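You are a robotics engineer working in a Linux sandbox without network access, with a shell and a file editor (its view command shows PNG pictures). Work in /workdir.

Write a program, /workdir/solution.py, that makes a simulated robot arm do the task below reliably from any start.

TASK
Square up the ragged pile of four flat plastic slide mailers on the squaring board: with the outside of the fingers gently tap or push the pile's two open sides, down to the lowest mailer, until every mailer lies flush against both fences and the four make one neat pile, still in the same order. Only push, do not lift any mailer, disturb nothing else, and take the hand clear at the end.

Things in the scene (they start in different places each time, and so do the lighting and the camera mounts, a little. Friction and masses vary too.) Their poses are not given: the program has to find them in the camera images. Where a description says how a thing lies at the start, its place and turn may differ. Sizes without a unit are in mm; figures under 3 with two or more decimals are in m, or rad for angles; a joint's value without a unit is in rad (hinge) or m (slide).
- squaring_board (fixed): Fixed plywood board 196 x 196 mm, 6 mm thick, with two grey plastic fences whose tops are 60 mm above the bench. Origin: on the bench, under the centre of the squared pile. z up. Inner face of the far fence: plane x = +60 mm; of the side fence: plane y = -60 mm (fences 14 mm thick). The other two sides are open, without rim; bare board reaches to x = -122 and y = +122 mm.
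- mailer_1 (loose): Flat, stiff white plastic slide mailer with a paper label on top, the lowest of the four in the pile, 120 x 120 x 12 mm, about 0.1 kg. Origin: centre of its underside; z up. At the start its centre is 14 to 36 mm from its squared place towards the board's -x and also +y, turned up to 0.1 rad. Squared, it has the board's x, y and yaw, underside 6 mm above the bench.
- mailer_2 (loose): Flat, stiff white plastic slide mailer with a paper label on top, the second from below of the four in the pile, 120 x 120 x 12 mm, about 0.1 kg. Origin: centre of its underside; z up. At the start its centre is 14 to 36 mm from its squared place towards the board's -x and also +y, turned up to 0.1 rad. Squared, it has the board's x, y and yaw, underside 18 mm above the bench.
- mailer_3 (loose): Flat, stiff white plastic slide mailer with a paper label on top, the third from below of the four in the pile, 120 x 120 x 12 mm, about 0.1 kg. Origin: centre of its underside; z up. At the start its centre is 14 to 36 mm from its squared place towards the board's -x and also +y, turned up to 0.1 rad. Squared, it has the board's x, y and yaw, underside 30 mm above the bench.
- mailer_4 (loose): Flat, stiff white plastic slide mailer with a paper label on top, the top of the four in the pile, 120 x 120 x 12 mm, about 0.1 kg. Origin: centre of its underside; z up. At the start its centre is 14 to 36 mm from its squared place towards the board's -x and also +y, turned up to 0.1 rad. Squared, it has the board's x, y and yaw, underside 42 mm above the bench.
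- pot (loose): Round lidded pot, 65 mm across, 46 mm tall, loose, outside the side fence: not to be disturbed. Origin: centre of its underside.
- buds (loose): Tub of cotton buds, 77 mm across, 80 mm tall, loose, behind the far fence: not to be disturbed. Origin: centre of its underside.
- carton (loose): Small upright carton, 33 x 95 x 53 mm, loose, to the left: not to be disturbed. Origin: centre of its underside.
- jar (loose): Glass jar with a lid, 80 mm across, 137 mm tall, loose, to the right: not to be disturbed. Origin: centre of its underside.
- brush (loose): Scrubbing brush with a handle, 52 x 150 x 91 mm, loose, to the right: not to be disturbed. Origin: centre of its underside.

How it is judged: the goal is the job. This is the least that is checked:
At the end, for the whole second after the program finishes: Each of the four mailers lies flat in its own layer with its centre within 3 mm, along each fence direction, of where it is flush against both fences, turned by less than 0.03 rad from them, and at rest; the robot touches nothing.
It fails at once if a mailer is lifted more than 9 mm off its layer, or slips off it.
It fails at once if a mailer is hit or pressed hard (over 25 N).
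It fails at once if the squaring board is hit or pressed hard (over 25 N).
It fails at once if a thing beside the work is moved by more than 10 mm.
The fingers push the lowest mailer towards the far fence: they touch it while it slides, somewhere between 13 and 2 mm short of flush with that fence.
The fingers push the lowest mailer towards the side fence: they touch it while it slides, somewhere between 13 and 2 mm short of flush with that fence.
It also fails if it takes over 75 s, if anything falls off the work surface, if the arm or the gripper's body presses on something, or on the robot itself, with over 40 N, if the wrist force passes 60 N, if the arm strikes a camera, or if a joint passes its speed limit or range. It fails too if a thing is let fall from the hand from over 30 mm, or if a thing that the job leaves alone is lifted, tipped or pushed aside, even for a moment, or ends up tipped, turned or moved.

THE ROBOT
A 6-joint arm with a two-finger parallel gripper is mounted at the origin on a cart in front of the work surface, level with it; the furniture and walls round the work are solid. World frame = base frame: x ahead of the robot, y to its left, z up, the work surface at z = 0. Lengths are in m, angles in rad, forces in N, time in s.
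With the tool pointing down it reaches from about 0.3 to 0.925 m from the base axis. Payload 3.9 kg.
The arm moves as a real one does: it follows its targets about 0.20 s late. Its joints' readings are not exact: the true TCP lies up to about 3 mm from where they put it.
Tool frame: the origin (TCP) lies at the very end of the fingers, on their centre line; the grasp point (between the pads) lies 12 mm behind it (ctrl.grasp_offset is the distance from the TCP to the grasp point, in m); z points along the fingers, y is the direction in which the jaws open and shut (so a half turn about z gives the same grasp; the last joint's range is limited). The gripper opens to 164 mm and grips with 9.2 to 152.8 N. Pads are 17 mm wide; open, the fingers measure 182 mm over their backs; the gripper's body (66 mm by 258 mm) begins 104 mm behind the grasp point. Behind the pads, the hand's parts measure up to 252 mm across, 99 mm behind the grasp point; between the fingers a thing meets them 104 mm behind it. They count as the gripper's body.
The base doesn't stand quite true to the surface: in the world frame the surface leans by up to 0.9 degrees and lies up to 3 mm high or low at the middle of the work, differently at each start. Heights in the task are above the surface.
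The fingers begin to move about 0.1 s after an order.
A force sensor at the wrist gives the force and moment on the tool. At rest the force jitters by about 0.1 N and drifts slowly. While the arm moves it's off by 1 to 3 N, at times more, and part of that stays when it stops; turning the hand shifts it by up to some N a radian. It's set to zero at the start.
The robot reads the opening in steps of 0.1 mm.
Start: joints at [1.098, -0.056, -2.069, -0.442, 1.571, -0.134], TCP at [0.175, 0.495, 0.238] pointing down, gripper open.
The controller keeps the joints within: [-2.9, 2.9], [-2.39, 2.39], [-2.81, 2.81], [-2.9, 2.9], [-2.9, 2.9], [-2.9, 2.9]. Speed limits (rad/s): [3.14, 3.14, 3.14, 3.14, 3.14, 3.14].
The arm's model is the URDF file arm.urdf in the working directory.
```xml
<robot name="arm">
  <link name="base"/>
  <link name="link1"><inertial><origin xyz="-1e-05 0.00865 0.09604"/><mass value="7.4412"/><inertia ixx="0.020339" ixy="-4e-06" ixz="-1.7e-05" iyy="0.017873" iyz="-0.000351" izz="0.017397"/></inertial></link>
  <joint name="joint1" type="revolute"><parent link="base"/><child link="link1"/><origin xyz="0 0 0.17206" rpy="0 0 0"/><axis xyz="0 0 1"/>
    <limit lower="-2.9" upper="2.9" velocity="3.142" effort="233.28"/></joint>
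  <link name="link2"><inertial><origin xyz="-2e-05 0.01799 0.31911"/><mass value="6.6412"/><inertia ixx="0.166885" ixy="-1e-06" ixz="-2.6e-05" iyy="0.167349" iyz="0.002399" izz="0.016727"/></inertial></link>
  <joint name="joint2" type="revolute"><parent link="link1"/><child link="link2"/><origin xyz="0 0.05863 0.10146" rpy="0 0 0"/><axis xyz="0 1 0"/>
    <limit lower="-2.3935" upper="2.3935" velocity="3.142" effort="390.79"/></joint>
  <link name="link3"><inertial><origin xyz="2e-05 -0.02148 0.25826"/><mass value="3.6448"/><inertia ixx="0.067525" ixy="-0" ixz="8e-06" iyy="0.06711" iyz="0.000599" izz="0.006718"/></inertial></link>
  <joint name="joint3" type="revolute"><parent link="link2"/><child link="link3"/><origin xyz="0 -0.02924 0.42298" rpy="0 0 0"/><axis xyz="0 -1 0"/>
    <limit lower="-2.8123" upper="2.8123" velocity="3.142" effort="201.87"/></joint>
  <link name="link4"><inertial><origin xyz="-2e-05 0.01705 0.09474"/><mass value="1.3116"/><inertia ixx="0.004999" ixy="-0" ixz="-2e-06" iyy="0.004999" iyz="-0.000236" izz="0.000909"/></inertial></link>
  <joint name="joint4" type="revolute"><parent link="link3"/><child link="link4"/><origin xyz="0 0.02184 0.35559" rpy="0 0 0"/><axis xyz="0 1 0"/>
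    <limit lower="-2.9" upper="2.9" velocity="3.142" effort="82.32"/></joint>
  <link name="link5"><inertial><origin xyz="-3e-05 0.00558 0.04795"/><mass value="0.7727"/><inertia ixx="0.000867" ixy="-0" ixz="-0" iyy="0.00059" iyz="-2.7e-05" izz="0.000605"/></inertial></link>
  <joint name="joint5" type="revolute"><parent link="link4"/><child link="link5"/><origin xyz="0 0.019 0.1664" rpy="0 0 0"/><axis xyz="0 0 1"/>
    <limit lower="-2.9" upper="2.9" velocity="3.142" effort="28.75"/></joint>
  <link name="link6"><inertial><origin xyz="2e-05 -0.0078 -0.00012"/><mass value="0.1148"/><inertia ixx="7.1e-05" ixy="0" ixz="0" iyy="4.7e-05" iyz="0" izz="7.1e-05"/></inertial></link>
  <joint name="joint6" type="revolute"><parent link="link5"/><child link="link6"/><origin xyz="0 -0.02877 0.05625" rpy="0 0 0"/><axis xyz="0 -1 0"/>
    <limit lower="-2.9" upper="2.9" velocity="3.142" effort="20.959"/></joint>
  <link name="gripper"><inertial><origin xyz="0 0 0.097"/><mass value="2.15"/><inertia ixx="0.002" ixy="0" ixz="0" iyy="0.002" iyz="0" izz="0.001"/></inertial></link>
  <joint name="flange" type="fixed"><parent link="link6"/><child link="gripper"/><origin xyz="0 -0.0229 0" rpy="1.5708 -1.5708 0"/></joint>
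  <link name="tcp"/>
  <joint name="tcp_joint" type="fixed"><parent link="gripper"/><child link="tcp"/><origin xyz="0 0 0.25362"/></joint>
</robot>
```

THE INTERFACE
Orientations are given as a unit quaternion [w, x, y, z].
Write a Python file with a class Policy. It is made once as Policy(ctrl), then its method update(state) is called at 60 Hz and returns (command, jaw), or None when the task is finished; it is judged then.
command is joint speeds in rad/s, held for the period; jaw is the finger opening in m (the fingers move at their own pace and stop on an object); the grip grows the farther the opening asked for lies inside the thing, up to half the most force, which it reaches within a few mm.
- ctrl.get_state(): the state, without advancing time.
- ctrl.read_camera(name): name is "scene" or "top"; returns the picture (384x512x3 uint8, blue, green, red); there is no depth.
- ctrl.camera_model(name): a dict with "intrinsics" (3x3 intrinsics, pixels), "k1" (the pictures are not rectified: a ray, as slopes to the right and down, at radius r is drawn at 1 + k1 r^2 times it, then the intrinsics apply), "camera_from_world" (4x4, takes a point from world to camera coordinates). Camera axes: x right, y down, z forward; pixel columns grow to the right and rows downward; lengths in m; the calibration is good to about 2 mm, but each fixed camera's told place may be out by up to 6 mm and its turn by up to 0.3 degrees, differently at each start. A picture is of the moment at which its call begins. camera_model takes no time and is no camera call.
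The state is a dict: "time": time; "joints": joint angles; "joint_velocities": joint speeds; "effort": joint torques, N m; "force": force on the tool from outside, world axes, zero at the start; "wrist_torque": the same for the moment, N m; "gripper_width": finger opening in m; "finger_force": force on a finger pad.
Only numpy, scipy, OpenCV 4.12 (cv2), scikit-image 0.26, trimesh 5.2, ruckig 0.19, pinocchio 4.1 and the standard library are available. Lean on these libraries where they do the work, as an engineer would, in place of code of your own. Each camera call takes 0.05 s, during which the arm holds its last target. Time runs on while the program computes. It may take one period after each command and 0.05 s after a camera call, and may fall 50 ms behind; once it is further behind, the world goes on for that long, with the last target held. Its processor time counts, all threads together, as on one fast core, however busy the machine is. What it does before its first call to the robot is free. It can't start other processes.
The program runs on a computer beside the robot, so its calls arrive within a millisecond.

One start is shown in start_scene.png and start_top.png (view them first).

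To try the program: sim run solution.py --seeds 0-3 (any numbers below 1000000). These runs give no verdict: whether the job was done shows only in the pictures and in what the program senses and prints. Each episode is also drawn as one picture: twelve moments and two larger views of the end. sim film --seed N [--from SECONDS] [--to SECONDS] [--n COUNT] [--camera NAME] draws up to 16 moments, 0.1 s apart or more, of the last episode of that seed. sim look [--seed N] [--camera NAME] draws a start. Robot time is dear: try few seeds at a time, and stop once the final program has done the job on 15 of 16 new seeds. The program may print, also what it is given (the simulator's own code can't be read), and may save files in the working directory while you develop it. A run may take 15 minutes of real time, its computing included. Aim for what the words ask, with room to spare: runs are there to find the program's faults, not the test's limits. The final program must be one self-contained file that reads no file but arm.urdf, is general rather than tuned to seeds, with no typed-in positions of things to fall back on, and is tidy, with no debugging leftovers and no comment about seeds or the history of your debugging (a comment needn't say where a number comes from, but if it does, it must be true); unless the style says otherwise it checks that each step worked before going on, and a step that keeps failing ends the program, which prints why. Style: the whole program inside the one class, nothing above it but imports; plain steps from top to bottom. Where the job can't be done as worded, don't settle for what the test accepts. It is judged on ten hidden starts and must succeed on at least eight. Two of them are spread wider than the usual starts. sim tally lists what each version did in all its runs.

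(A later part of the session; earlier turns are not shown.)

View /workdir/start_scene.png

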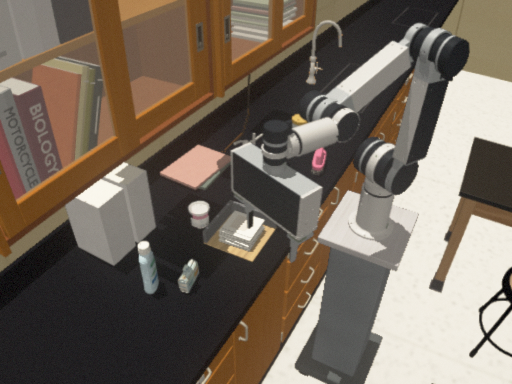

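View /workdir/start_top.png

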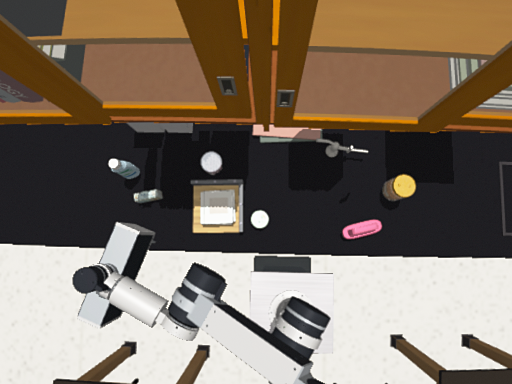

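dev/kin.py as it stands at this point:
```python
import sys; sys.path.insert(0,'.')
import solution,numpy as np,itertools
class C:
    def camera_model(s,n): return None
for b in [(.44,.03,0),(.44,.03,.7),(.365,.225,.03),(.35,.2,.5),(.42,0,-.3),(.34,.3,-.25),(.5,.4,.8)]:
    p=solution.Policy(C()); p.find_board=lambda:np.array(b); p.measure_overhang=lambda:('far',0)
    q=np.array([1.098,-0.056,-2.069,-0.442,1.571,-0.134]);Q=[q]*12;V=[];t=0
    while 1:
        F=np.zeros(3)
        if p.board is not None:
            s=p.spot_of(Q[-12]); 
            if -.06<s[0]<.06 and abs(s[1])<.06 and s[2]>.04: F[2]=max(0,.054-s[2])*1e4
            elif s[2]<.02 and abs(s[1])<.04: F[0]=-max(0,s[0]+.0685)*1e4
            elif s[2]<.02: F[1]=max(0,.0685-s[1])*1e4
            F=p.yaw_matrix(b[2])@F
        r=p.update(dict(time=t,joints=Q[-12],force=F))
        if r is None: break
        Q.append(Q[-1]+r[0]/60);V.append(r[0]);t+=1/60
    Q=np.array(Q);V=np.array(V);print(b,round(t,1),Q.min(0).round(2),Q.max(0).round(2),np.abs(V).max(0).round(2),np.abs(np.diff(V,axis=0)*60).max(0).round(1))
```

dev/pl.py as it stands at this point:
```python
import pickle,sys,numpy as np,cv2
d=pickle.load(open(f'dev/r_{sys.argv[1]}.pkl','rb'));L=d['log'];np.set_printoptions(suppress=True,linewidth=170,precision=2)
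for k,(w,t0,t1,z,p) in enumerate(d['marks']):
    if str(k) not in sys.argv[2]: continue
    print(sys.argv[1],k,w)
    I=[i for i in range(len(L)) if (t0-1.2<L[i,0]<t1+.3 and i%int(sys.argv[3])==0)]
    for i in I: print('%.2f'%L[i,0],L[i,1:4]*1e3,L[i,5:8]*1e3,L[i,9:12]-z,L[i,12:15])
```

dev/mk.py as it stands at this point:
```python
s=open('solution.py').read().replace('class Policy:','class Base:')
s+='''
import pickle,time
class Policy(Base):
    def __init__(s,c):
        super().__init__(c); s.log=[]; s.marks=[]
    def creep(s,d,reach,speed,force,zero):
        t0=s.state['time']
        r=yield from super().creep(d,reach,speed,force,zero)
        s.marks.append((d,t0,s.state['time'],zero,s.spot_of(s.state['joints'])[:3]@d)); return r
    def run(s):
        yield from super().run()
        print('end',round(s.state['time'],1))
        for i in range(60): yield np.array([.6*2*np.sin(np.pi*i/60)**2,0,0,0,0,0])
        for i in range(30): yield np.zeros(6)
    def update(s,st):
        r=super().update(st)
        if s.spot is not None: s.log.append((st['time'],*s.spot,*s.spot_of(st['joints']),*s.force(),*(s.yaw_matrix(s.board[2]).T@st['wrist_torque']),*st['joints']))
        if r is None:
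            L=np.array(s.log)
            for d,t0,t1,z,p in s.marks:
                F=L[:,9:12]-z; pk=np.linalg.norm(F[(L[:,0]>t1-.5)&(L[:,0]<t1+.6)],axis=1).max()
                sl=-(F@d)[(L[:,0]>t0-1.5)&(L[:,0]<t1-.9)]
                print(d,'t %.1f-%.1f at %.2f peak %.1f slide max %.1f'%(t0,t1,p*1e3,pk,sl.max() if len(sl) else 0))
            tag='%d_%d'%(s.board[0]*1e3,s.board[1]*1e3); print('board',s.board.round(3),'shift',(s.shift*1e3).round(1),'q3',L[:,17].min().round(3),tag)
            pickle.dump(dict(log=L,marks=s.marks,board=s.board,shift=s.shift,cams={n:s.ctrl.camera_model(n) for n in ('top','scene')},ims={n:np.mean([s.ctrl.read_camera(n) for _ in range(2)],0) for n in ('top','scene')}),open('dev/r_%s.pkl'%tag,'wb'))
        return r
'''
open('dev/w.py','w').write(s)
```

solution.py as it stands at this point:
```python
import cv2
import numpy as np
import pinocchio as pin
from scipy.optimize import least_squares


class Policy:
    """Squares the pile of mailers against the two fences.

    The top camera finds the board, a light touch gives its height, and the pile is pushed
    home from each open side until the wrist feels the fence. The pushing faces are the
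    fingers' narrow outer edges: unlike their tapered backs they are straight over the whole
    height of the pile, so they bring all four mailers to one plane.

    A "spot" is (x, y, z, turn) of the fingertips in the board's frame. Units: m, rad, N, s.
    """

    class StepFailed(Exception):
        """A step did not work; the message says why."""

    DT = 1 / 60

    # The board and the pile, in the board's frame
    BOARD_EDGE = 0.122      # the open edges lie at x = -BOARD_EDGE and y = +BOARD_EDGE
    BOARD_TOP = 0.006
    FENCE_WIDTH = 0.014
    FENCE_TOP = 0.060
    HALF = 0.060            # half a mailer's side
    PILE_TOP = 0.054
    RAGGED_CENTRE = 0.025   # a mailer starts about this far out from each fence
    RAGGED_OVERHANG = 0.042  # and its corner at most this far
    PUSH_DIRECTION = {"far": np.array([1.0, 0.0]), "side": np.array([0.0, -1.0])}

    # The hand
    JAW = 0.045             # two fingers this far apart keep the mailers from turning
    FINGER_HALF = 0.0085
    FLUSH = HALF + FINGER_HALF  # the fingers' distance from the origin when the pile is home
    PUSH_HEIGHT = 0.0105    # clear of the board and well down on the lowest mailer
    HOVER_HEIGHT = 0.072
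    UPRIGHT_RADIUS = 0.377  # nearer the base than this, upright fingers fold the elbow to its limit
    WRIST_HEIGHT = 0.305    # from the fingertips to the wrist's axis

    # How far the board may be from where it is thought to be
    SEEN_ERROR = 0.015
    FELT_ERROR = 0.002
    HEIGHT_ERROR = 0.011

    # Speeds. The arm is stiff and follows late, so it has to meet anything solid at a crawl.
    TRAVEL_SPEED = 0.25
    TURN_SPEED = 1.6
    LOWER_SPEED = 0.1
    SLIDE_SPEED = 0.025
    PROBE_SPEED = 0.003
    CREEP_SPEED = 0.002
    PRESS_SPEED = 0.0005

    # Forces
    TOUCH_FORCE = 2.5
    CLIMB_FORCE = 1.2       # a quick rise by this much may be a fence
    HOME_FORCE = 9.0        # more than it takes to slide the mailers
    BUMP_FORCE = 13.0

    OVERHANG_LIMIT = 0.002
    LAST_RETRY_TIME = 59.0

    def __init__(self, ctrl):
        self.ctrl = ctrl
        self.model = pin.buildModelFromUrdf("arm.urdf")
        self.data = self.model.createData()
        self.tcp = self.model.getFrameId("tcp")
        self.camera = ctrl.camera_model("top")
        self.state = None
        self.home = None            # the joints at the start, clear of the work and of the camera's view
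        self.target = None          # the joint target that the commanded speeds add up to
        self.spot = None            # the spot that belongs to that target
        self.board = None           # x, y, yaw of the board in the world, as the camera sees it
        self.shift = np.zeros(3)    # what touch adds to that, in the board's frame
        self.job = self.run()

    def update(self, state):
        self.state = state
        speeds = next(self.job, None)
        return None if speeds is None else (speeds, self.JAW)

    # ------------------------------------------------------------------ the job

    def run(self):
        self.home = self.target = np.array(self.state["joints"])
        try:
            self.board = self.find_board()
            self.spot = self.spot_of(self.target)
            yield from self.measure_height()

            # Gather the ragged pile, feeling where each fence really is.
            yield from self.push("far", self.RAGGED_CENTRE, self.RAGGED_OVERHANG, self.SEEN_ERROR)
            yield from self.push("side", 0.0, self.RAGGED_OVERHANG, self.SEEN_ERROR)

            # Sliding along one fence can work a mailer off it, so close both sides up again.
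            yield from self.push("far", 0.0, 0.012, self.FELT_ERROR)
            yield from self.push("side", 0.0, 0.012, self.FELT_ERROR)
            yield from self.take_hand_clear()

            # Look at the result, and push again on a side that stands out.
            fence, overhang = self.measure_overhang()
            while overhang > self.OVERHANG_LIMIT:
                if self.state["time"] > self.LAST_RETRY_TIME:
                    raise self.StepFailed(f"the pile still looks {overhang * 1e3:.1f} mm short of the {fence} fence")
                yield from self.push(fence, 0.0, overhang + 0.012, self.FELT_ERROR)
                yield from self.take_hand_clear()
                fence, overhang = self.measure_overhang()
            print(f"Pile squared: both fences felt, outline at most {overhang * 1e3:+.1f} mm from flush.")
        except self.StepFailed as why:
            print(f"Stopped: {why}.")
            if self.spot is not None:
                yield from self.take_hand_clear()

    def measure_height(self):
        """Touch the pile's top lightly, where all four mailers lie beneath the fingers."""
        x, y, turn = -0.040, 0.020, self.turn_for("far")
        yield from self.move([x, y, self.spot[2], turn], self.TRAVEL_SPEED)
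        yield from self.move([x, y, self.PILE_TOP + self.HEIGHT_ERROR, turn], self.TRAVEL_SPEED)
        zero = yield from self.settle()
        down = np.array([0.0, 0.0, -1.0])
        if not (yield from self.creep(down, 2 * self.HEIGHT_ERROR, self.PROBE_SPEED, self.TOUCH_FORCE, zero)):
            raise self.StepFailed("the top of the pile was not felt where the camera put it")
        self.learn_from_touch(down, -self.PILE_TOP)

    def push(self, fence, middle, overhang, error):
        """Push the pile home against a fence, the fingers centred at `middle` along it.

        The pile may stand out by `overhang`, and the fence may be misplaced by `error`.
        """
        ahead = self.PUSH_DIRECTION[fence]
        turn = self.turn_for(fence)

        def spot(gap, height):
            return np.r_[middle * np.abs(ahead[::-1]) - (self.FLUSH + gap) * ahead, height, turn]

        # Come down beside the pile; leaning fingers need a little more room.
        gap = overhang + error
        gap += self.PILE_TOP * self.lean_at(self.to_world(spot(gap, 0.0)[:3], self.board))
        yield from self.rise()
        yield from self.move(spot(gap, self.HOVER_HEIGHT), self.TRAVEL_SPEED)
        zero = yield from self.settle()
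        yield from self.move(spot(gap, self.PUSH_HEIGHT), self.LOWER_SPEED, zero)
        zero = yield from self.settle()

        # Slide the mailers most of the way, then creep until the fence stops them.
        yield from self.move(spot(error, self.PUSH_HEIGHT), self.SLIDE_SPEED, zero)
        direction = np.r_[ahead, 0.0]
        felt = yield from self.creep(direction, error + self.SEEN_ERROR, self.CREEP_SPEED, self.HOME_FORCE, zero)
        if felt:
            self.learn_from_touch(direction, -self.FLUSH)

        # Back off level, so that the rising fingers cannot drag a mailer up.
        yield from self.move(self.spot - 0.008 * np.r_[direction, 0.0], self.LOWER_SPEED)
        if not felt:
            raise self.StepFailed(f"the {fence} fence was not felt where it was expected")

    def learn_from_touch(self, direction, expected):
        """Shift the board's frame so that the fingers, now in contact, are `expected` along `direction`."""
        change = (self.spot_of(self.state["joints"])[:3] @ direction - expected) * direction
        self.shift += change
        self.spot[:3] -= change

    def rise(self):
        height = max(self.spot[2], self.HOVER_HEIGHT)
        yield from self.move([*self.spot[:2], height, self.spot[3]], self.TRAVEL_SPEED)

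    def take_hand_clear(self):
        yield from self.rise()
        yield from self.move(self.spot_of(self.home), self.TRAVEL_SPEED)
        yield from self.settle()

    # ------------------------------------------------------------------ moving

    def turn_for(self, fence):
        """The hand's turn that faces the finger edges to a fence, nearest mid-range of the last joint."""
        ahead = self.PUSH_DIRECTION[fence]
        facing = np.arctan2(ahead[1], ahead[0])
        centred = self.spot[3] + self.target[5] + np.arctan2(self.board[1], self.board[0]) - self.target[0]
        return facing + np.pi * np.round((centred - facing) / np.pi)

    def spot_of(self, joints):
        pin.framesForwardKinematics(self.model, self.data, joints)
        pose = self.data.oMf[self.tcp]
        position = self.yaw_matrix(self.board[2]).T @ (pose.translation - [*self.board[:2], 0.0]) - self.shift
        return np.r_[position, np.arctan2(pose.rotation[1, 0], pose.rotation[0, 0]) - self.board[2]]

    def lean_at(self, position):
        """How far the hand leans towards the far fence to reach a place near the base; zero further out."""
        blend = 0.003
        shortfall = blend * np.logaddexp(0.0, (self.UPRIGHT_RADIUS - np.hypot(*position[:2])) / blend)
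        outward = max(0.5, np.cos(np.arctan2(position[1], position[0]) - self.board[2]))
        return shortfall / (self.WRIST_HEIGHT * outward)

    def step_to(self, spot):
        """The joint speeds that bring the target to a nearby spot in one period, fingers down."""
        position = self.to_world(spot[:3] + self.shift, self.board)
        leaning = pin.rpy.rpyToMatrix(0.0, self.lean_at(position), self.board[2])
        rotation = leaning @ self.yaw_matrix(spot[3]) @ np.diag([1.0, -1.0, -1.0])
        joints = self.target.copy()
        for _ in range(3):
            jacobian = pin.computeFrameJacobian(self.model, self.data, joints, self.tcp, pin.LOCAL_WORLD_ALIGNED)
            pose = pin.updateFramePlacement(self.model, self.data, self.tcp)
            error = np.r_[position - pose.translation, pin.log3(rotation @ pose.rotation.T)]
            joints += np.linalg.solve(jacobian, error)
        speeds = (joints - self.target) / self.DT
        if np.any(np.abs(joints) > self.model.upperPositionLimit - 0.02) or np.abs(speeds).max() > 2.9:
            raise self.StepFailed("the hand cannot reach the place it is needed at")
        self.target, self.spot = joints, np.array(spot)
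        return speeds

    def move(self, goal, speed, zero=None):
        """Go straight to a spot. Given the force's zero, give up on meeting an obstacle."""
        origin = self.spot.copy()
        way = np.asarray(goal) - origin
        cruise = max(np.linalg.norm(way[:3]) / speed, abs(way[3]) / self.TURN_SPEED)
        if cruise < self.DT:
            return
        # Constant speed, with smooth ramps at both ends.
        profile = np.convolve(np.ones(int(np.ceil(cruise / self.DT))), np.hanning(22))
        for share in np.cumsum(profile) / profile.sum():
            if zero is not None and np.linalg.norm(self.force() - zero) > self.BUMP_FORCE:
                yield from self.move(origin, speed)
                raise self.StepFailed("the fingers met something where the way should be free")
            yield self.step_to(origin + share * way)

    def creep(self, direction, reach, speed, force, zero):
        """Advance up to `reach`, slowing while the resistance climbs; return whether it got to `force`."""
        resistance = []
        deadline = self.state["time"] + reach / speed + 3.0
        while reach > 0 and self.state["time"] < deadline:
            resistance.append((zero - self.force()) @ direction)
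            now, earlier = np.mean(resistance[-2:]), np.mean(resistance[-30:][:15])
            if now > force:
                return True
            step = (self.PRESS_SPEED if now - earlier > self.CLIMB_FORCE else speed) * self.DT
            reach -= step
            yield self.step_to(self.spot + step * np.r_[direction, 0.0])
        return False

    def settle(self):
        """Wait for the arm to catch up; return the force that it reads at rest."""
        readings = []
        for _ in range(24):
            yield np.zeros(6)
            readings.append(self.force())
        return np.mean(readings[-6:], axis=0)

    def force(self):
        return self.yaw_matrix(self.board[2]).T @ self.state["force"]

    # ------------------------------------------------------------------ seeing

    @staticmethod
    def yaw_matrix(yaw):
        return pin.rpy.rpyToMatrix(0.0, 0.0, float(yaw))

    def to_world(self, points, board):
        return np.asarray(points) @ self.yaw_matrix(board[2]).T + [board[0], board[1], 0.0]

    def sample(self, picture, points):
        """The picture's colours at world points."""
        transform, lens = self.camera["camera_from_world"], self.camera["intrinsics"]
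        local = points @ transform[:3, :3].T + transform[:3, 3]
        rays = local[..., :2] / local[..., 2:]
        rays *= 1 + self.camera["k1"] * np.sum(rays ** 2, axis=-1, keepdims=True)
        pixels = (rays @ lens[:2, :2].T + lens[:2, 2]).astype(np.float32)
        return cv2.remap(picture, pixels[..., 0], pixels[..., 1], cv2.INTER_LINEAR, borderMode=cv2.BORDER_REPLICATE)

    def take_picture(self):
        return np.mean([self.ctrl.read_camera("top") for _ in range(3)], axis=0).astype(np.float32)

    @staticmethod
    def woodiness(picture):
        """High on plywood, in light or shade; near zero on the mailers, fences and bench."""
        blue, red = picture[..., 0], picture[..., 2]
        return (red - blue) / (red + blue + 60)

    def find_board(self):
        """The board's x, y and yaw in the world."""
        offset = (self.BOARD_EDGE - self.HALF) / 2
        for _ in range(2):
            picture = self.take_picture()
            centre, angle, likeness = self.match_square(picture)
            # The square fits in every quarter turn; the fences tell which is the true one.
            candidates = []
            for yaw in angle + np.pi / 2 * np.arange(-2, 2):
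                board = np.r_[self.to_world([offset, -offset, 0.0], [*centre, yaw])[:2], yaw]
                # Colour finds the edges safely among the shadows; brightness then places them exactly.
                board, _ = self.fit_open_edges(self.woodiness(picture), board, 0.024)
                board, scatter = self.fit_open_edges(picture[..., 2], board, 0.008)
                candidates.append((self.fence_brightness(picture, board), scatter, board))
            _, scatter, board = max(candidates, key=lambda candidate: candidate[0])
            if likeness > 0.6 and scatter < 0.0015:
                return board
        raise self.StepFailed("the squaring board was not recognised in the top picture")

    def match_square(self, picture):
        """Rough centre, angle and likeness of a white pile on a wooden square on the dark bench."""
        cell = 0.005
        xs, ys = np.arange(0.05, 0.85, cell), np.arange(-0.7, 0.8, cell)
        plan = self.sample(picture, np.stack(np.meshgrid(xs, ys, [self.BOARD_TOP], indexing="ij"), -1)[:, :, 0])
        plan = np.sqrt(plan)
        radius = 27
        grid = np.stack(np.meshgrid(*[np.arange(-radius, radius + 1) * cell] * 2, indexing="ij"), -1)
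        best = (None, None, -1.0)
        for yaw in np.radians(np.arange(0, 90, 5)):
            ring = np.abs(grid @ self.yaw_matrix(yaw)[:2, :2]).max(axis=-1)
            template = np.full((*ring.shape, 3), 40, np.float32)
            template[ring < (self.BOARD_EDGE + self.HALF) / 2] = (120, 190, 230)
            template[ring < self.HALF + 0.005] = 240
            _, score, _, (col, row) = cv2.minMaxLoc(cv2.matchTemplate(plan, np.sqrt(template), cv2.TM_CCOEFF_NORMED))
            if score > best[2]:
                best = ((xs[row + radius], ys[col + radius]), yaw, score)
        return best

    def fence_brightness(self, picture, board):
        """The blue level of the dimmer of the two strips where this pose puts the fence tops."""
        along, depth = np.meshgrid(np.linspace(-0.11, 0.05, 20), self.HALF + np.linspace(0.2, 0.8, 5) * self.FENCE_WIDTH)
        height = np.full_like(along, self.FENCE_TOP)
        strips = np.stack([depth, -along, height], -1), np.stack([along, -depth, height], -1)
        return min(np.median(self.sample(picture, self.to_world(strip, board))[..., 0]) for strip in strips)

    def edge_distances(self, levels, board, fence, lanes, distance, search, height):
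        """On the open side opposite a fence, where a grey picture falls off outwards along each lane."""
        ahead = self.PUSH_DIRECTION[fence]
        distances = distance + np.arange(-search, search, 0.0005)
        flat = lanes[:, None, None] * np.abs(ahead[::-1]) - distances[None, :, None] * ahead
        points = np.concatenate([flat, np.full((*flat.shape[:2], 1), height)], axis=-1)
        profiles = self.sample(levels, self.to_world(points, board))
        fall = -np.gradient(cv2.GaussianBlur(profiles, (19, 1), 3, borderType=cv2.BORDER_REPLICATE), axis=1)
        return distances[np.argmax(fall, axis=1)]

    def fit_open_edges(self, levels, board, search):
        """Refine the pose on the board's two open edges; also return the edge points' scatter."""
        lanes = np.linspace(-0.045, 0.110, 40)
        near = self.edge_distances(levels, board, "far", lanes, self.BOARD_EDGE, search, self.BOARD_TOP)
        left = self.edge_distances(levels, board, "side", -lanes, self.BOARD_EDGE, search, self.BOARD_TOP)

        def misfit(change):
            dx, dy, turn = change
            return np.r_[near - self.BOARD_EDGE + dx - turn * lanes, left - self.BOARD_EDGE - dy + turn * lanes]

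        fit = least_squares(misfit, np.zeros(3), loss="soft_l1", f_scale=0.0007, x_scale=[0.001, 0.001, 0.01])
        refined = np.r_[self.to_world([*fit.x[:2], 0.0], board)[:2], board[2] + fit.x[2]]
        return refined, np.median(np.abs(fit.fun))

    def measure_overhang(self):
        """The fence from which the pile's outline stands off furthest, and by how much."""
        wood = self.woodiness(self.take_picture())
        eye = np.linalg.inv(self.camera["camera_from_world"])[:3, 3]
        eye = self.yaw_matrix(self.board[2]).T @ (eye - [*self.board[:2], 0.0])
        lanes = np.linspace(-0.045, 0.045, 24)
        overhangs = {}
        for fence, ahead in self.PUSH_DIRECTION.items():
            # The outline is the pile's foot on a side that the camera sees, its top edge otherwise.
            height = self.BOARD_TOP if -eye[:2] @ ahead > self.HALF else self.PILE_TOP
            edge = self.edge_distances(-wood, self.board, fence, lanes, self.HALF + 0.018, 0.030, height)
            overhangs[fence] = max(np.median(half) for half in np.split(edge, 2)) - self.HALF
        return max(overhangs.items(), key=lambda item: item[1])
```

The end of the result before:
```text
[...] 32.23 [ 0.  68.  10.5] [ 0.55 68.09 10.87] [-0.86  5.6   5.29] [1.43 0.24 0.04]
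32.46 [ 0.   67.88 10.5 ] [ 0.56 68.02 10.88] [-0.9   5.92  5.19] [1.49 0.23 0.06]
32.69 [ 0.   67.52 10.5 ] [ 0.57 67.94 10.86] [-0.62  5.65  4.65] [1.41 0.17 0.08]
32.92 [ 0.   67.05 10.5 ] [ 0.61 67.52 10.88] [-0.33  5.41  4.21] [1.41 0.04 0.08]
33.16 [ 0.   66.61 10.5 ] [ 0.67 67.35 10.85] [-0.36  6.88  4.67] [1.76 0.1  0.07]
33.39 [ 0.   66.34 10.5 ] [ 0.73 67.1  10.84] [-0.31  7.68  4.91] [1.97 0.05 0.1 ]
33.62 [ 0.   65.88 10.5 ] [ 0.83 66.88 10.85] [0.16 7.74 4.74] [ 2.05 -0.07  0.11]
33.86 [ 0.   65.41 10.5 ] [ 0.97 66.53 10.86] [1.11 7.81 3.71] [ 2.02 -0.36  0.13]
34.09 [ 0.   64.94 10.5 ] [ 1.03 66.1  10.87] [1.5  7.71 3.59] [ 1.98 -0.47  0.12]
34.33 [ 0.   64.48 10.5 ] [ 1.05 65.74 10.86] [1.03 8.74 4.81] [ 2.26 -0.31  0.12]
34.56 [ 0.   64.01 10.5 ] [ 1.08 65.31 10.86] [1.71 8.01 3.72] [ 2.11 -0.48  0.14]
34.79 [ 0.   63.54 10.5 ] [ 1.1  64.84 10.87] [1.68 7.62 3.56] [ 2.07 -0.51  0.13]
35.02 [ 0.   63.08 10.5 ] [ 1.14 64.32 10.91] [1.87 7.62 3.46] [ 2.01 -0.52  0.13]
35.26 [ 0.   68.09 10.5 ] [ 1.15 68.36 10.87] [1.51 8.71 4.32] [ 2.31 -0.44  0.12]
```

```bash
cd /workdir; python - <<'E'
s=open('solution.py').read()
s=s.replace("JAW = 0.045 ","JAW = 0.056 ").replace("SEEN_ERROR = 0.015","SEEN_ERROR = 0.014").replace("SLIDE_SPEED = 0.025","SLIDE_SPEED = 0.018").replace("FELT_ERROR = 0.002","FELT_ERROR = 0.0015")
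s=s.replace('''    PRESS_SPEED = 0.0005
''','''    PRESS_SPEED = 0.0006
    YIELD_RATE = 0.00018    # vertical speed per newton of vertical load while pushing
''').replace('''    HOME_FORCE = 9.0        # more than it takes to slide the mailers
''','''    HOME_FORCE = 8.0        # more than it takes to slide the mailers,
    LOAD_FORCE = 2.5        # so long as the fingers bear down on them with less than this
''')
s=s.replace('''        down = np.array([0.0, 0.0, -1.0])
        if not (yield from self.creep(down, 2 * self.HEIGHT_ERROR, self.PROBE_SPEED, self.TOUCH_FORCE, zero)):
            raise self.StepFailed("the top of the pile was not felt where the camera put it")
        self.learn_from_touch(down, -self.PILE_TOP)
''','''        while self.force()[2] - zero[2] < self.TOUCH_FORCE:
            if self.spot[2] < self.PILE_TOP - self.HEIGHT_ERROR - 0.002:
                raise self.StepFailed("the top of the pile was not felt where the camera put it")
            yield self.step_to(self.spot - [0.0, 0.0, self.PROBE_SPEED * self.DT, 0.0])
        self.learn_from_touch(np.array([0.0, 0.0, 1.0]), self.PILE_TOP)
''')
s=s.replace('''        # Slide the mailers most of the way, then creep until the fence stops them.
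        yield from self.move(spot(error, self.PUSH_HEIGHT), self.SLIDE_SPEED, zero)
        direction = np.r_[ahead, 0.0]
        felt = yield from self.creep(direction, error + self.SEEN_ERROR, self.CREEP_SPEED, self.HOME_FORCE, zero)
''','''        direction = np.r_[ahead, 0.0]
        felt = yield from self.slide_home(direction, error, zero)
''')
a=s.index("    def creep("); b=s.index("    def settle")
s=s[:a]+s[b:]
s=s.replace('''    def learn_from_touch(''','''    def slide_home(self, direction, error, zero):
        """Slide the mailers until the fence stops them; return whether it did so where it could be."""
        resistances = []
        deadline = self.state["time"] + self.PUSH_TIME
        while self.state["time"] < deadline:
            gap = -self.FLUSH - self.spot[:3] @ direction
            if gap < -self.SEEN_ERROR:
                break
            force = self.force() - zero
            resistances.append(-force @ direction)
            resistance, earlier = np.mean(resistances[-2:]), np.mean(resistances[-30:][:15])

            if resistance > self.HOME_FORCE:
                if force[2] < self.LOAD_FORCE:
                    return gap < self.SEEN_ERROR
                speed = 0.0
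            elif gap > error and resistance < self.HOME_FORCE / 2:
                speed = self.SLIDE_SPEED
            elif resistance - earlier > self.CLIMB_FORCE:
                speed = self.PRESS_SPEED
            else:
                speed = self.CREEP_SPEED

            # The fingers grip the mailers' edges, and the arm flexes downwards as it pushes. That would
            # clamp the pile to the board, so the hand gives way to any vertical load.
            spot = self.spot + speed * self.DT * np.r_[direction, 0.0]
            spot[2] += self.YIELD_RATE * force[2] * self.DT
            spot[2] = np.clip(spot[2], self.PUSH_HEIGHT - 0.0005, self.PUSH_HEIGHT + 0.002)
            yield self.step_to(spot)
        return False

    def learn_from_touch(''')
s=s.replace("    LAST_RETRY_TIME","    PUSH_TIME = 22.0\n    LAST_RETRY_TIME")
open('solution.py','w').write(s)
m=open('dev/mk.py').read()
m=m.replace("def creep(s,d,reach,speed,force,zero)","def slide_home(s,d,e,zero)").replace("super().creep(d,reach,speed,force,zero)","super().slide_home(d,e,zero)").replace("(L[:,0]>t1-.5)&","(L[:,0]>t0)&").replace("(L[:,0]>t0-1.5)&(L[:,0]<t1-.9)","(L[:,0]>t0)&(L[:,0]<t1-2)")
open('dev/mk.py','w').write(m)
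E
rm dev/r_*; python dev/kin.py | cut -c1-40 | grep -v Pile; python dev/mk.py; sim run dev/w.py --seeds 14,23;  python dev/pl.py 486_278 02 12
```

```text
(0.44, 0.03, 0) 52.4 [-0.11 -0.46 -2.78 
(0.44, 0.03, 0.7) 52.4 [-0.24 -0.47 -2.7
(0.365, 0.225, 0.03) 50.8 [ 0.44 -0.38 -
(0.35, 0.2, 0.5) 51.8 [ 0.33 -0.48 -2.75
(0.42, 0, -0.3) 53.0 [-0.15 -0.48 -2.78 
(0.34, 0.3, -0.25) 49.5 [ 0.66 -0.25 -2.
(0.5, 0.4, 0.8) 50.0 [ 0.53 -0.06 -2.4  
seed 14: ran (59.56 s, 0.21 s of it while the program computed)
  peaks (forces smoothed over 0.04 s; joint_speed as a share of its limit): {'wrist_N': 13.02, 'joint_speed': 0.61}
  printed:
    Pile squared: both fences felt, outline at most +0.5 mm from flush.
    end 56.4
    [1. 0. 0.] t 11.7-21.4 at -70.83 peak 13.2 slide max 8.3
    [ 0. -1.  0.] t 25.5-39.3 at -61.87 peak 10.5 slide max 1.6
    [1. 0. 0.] t 43.4-45.8 at -68.56 peak 10.5 slide max 0.4
    [ 0. -1.  0.] t 50.0-52.6 at -68.47 peak 9.4 slide max 0.4
    board [0.456 0.045 0.584] shift [-2.4 -6.7 -1.5] q3 -2.78 455_44
seed 23: ran (54.5 s, 0.28 s of it while the program computed)
  peaks (forces smoothed over 0.04 s; joint_speed as a share of its limit): {'wrist_N': 14.37, 'joint_speed': 0.49}
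  printed:
    Pile squared: both fences felt, outline at most +1.0 mm from flush.
    end 51.4
    [1. 0. 0.] t 10.6-20.6 at -71.46 peak 15.0 slide max 8.7
    [ 0. -1.  0.] t 24.8-33.8 at -70.86 peak 9.0 slide max 3.3
    [1. 0. 0.] t 38.0-41.1 at -68.51 peak 12.1 slide max 1.1
    [ 0. -1.  0.] t 45.2-48.0 at -68.44 peak 8.5 slide max 0.6
    board [ 0.486  0.278 -0.056] shift [-3.   2.3 -0.2] q3 -2.5 486_278
seed 14 drawn, picture: /workdir/pics/film_10_14.png
seed 23 drawn, picture: /workdir/pics/film_10_23.png
2 run
486_278 0 [1. 0. 0.]
9.43 [-124.5    25.     65.58] [-123.81   25.37   72.53] [-0.13 -0.39  0.33] [-0.02  0.02  0.01]
9.63 [-124.5    25.     46.24] [-123.6    25.62   65.28] [0.02 0.11 0.26] [-0.01 -0.01  0.01]
9.83 [-124.5    25.     26.29] [-123.75   25.52   47.58] [-0.03 -0.18  0.2 ] [0.   0.01 0.02]
10.03 [-124.5    25.     11.49] [-123.77   25.52   28.05] [-0.14 -0.18 -0.25] [-0.01  0.    0.01]
10.23 [-124.5   25.    10.5] [-124.05   25.3    14.41] [ 0.32  0.02 -0.37] [-0.01  0.01  0.  ]
10.43 [-124.5   25.    10.5] [-123.92   25.4    11.53] [-0.04  0.21 -0.25] [-0.02  0.01  0.  ]
10.63 [-123.3   25.    10.5] [-123.89   25.43   11.15] [-0.15 -0.02 -0.02] [-0.    0.    0.01]
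10.83 [-119.7   25.    10.5] [-123.49   25.35   10.75] [-0.27 -0.02 -0.34] [-0.01  0.03  0.01]
11.03 [-116.1    25.     10.49] [-119.8    25.45   10.85] [-0.1   0.05 -0.04] [ 0.   -0.01  0.01]
11.23 [-112.5    25.     10.49] [-115.9    25.39   10.91] [-0.27  0.1   0.32] [-0.    0.    0.01]
11.43 [-108.9   25.    10.5] [-112.19   25.37   10.93] [ 0.    0.28 -0.03] [-0.01  0.    0.02]
11.63 [-105.3    25.     10.51] [-108.57   25.34   10.93] [-0.17 -0.12  0.09] [-0.    0.01  0.01]
11.83 [-101.7    25.     10.52] [-105.01   25.35   10.93] [-0.73  0.38  0.64] [0.09 0.2  0.04]
12.03 [-98.1   25.    10.54] [-101.4    25.36   10.96] [-0.99  0.58  0.36] [0.09 0.21 0.05]
12.23 [-94.5   25.    10.55] [-97.76  25.35  10.99] [-1.33  0.27  0.38] [0.09 0.19 0.05]
12.43 [-90.9   25.    10.58] [-94.2   25.34  10.98] [-1.32 -0.26  0.98] [0.01 0.32 0.01]
12.63 [-87.3   25.    10.62] [-90.67  25.31  10.97] [-2.07 -0.11  1.43] [0.02 0.56 0.03]
12.83 [-83.7   25.    10.65] [-87.04  25.32  11.01] [-2.19 -0.1   0.53] [0.01 0.49 0.04]
13.03 [-81.97  25.    10.66] [-83.45  25.3   11.05] [-2.06  0.05  0.13] [-0.02  0.48  0.03]
13.23 [-81.57  25.    10.66] [-81.73  25.3   11.06] [-1.86 -0.12 -0.07] [-0.02  0.47  0.04]
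13.43 [-81.17  25.    10.65] [-81.17  25.3   11.06] [-2.35 -0.35 -0.24] [-0.07  0.56  0.05]
13.63 [-81.02  25.    10.73] [-81.    25.31  11.01] [-6.19 -1.47  3.46] [-0.3   1.54  0.06]
13.83 [-80.9   25.    10.87] [-80.97  25.33  11.  ] [-7.17 -1.91  4.89] [-0.4   1.79  0.07]
14.03 [-80.78  25.    11.07] [-80.93  25.34  10.98] [-7.98 -2.5   6.33] [-0.47  1.98  0.08]
14.23 [-80.67  25.    11.32] [-80.89  25.35  10.96] [-8.12 -2.62  7.53] [-0.45  2.02  0.11]
14.43 [-80.47  25.    11.55] [-80.82  25.32  11.  ] [-5.07 -0.72  2.77] [-0.06  1.29  0.1 ]
14.63 [-80.07  25.    11.54] [-80.5   25.19  11.16] [-2.39 -0.29 -1.91] [-0.09  0.54  0.05]
14.83 [-79.67  25.    11.47] [-79.75  25.2   11.66] [-2.52 -0.67 -1.96] [-0.19  0.68  0.05]
15.03 [-79.27  25.    11.39] [-79.33  25.24  11.81] [-3.07 -1.02 -2.21] [-0.27  0.83  0.01]
15.23 [-78.87  25.    11.32] [-78.7   25.36  12.09] [-2.85 -0.79 -2.15] [-0.26  0.82 -0.  ]
15.43 [-78.47  25.    11.24] [-78.18  25.45  12.21] [-3.45 -0.73 -1.75] [-0.22  0.88  0.03]
15.63 [-78.07  25.    11.18] [-77.89  25.38  11.89] [-3.27 -0.39 -1.95] [-0.19  0.82  0.05]
15.83 [-77.67  25.    11.11] [-77.6   25.35  11.67] [-4.67 -0.88 -0.36] [-0.28  1.15  0.06]
16.03 [-77.53  25.    11.16] [-77.23  25.4   11.69] [-3.85 -0.83 -0.92] [-0.23  1.    0.05]
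16.23 [-77.13  25.    11.14] [-76.97  25.42  11.69] [-5.91 -1.05  1.84] [-0.29  1.54  0.06]
16.43 [-76.82  25.    11.2 ] [-76.65  25.39  11.68] [-3.82 -0.77 -0.57] [-0.18  1.01  0.05]
16.63 [-76.42  25.    11.19] [-76.35  25.37  11.67] [-6.22 -1.17  1.92] [-0.27  1.6   0.06]
16.83 [-76.07  25.    11.24] [-75.96  25.37  11.69] [-4.09 -0.74 -0.13] [-0.17  1.12  0.06]
17.03 [-75.67  25.    11.21] [-75.55  25.34  11.68] [-4.89 -0.82  0.6 ] [-0.2   1.27  0.07]
17.23 [-75.27  25.    11.26] [-75.21  25.32  11.68] [-4.31 -0.72 -0.13] [-0.19  1.1   0.07]
17.43 [-74.87  25.    11.23] [-74.76  25.32  11.69] [-4.83 -0.87  0.44] [-0.22  1.26  0.07]
17.63 [-74.47  25.    11.25] [-74.38  25.33  11.71] [-3.55 -0.82 -0.68] [-0.2   0.97  0.05]
17.83 [-74.12  25.    11.25] [-74.03  25.33  11.69] [-5.4  -1.11  1.3 ] [-0.28  1.36  0.07]
18.03 [-73.72  25.    11.23] [-73.57  25.34  11.71] [-4.66 -0.87  0.17] [-0.23  1.2   0.07]
18.23 [-73.39  25.    11.23] [-73.18  25.33  11.71] [-3.39 -0.85 -1.19] [-0.18  0.87  0.05]
18.43 [-73.01  25.    11.23] [-72.86  25.34  11.72] [-3.78 -0.7  -0.85] [-0.2   0.93  0.06]
18.63 [-72.63  25.    11.24] [-72.49  25.35  11.72] [-3.81 -0.82 -0.67] [-0.2   0.99  0.07]
18.83 [-72.26  25.    11.24] [-72.13  25.34  11.69] [-3.85 -0.78 -0.41] [-0.2   0.99  0.07]
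19.03 [-71.88  25.    11.25] [-71.75  25.34  11.7 ] [-5.73 -0.57  1.15] [-0.2   1.41  0.04]
19.23 [-71.76  25.    11.33] [-71.58  25.35  11.69] [-6.52 -0.84  2.17] [-0.23  1.7   0.05]
19.43 [-71.64  25.    11.41] [-71.51  25.34  11.69] [-7.83 -1.08  3.54] [-0.26  2.02  0.04]
19.63 [-71.63  25.    11.59] [-71.5   25.35  11.67] [-9.43 -1.83  6.28] [-0.46  2.43  0.03]
19.83 [-71.63  25.    11.88] [-71.49  25.35  11.66] [-10.49  -2.47   9.28] [-0.6   2.68  0.04]
20.03 [-71.5   25.    12.12] [-71.52  25.34  11.68] [-6.5  -0.18  2.89] [0.04 1.69 0.05]
20.23 [-71.1   25.    12.17] [-71.49  25.31  11.7 ] [-6.77 -0.01  1.85] [0.12 1.75 0.12]
20.43 [-70.96  25.    12.31] [-71.47  25.31  11.7 ] [-10.11  -1.3    5.29] [-0.25  2.56  0.09]
20.63 [-68.01  25.    12.44] [-68.51  25.29  11.71] [-8.56 -0.34  2.08] [0.03 2.16 0.12]
20.83 [-72.73  25.    12.44] [-68.5   25.24  11.77] [-7.03 -0.44 -2.1 ] [-0.14  1.79  0.21]
486_278 2 [1. 0. 0.]
36.83 [-82.    -0.    64.18] [-81.28   0.47  72.54] [-0.15  0.1   0.5 ] [-0.02  0.01  0.01]
37.03 [-82.    -0.    44.57] [-81.07   0.54  64.06] [0.05 0.12 0.5 ] [ 0.   -0.    0.01]
37.23 [-82.    -0.    24.63] [-81.23   0.44  45.96] [-0.36  0.41  0.1 ] [0.   0.01 0.01]
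37.43 [-82.   -0.   11.1] [-81.25   0.39  26.46] [ 0.5  -0.14 -0.11] [-0.    0.    0.02]
37.63 [-82.    0.   10.5] [-81.52   0.22  13.88] [-0.3   0.37 -0.5 ] [-0.01  0.01  0.02]
37.83 [-82.    0.   10.5] [-81.34   0.34  11.49] [-0.06  0.18  0.05] [-0.    0.01  0.01]
38.03 [-80.5   0.   10.5] [-81.34   0.31  11.12] [-0.09 -0.17 -0.12] [-0.02  0.01 -0.  ]
38.23 [-76.9   0.   10.5] [-80.37   0.06  10.77] [-0.26  0.18 -0.01] [-0.    0.02  0.01]
38.43 [-73.3   0.   10.5] [-76.71   0.23  10.88] [-0.47  0.5   0.03] [0.   0.   0.02]
38.63 [-69.7    0.    10.51] [-73.     0.3   10.93] [-0.3   0.22  0.43] [-0.01  0.01  0.02]
38.83 [-69.3    0.    10.51] [-69.9    0.32  10.97] [-0.06  0.02  0.02] [ 0.01 -0.    0.02]
39.03 [-68.9    0.    10.52] [-68.9    0.31  10.95] [-0.23  0.25  0.12] [-0.01  0.01  0.02]
39.23 [-68.71   0.    10.58] [-68.65   0.44  10.94] [-2.54  0.28  2.08] [0.06 0.65 0.09]
39.43 [-68.59   0.    10.66] [-68.49   0.47  10.95] [-4.48  0.1   3.55] [0.01 1.1  0.08]
39.63 [-68.47   0.    10.88] [-68.49   0.44  10.9 ] [-7.25 -0.82  7.57] [-0.23  1.76  0.08]
39.83 [-68.35   0.    11.18] [-68.51   0.45  10.84] [-7.46 -0.77  8.17] [-0.19  1.76  0.08]
40.03 [-68.02   0.    11.41] [-68.54   0.46  10.83] [-5.54  0.39  4.42] [0.16 1.31 0.08]
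40.23 [-67.62   0.    11.56] [-68.54   0.44  10.82] [-7.07  0.16  4.55] [0.11 1.66 0.11]
40.43 [-67.51   0.    11.75] [-68.51   0.43  10.85] [-8.86 -0.44  5.54] [-0.03  2.12  0.13]
40.63 [-67.34   0.    11.88] [-68.52   0.34  10.85] [-6.92  0.23  1.93] [0.15 1.66 0.2 ]
40.83 [-67.04   0.    11.96] [-68.49   0.33  10.86] [-8.81 -0.34  3.19] [0.05 2.1  0.25]
41.03 [-67.04   0.    12.11] [-68.54   0.29  10.83] [-9.51 -0.46  3.31] [0.01 2.27 0.22]
41.23 [-68.98   0.    12.13] [-68.51   0.27  10.87] [-7.89  0.03  0.71] [0.07 1.89 0.26]
```

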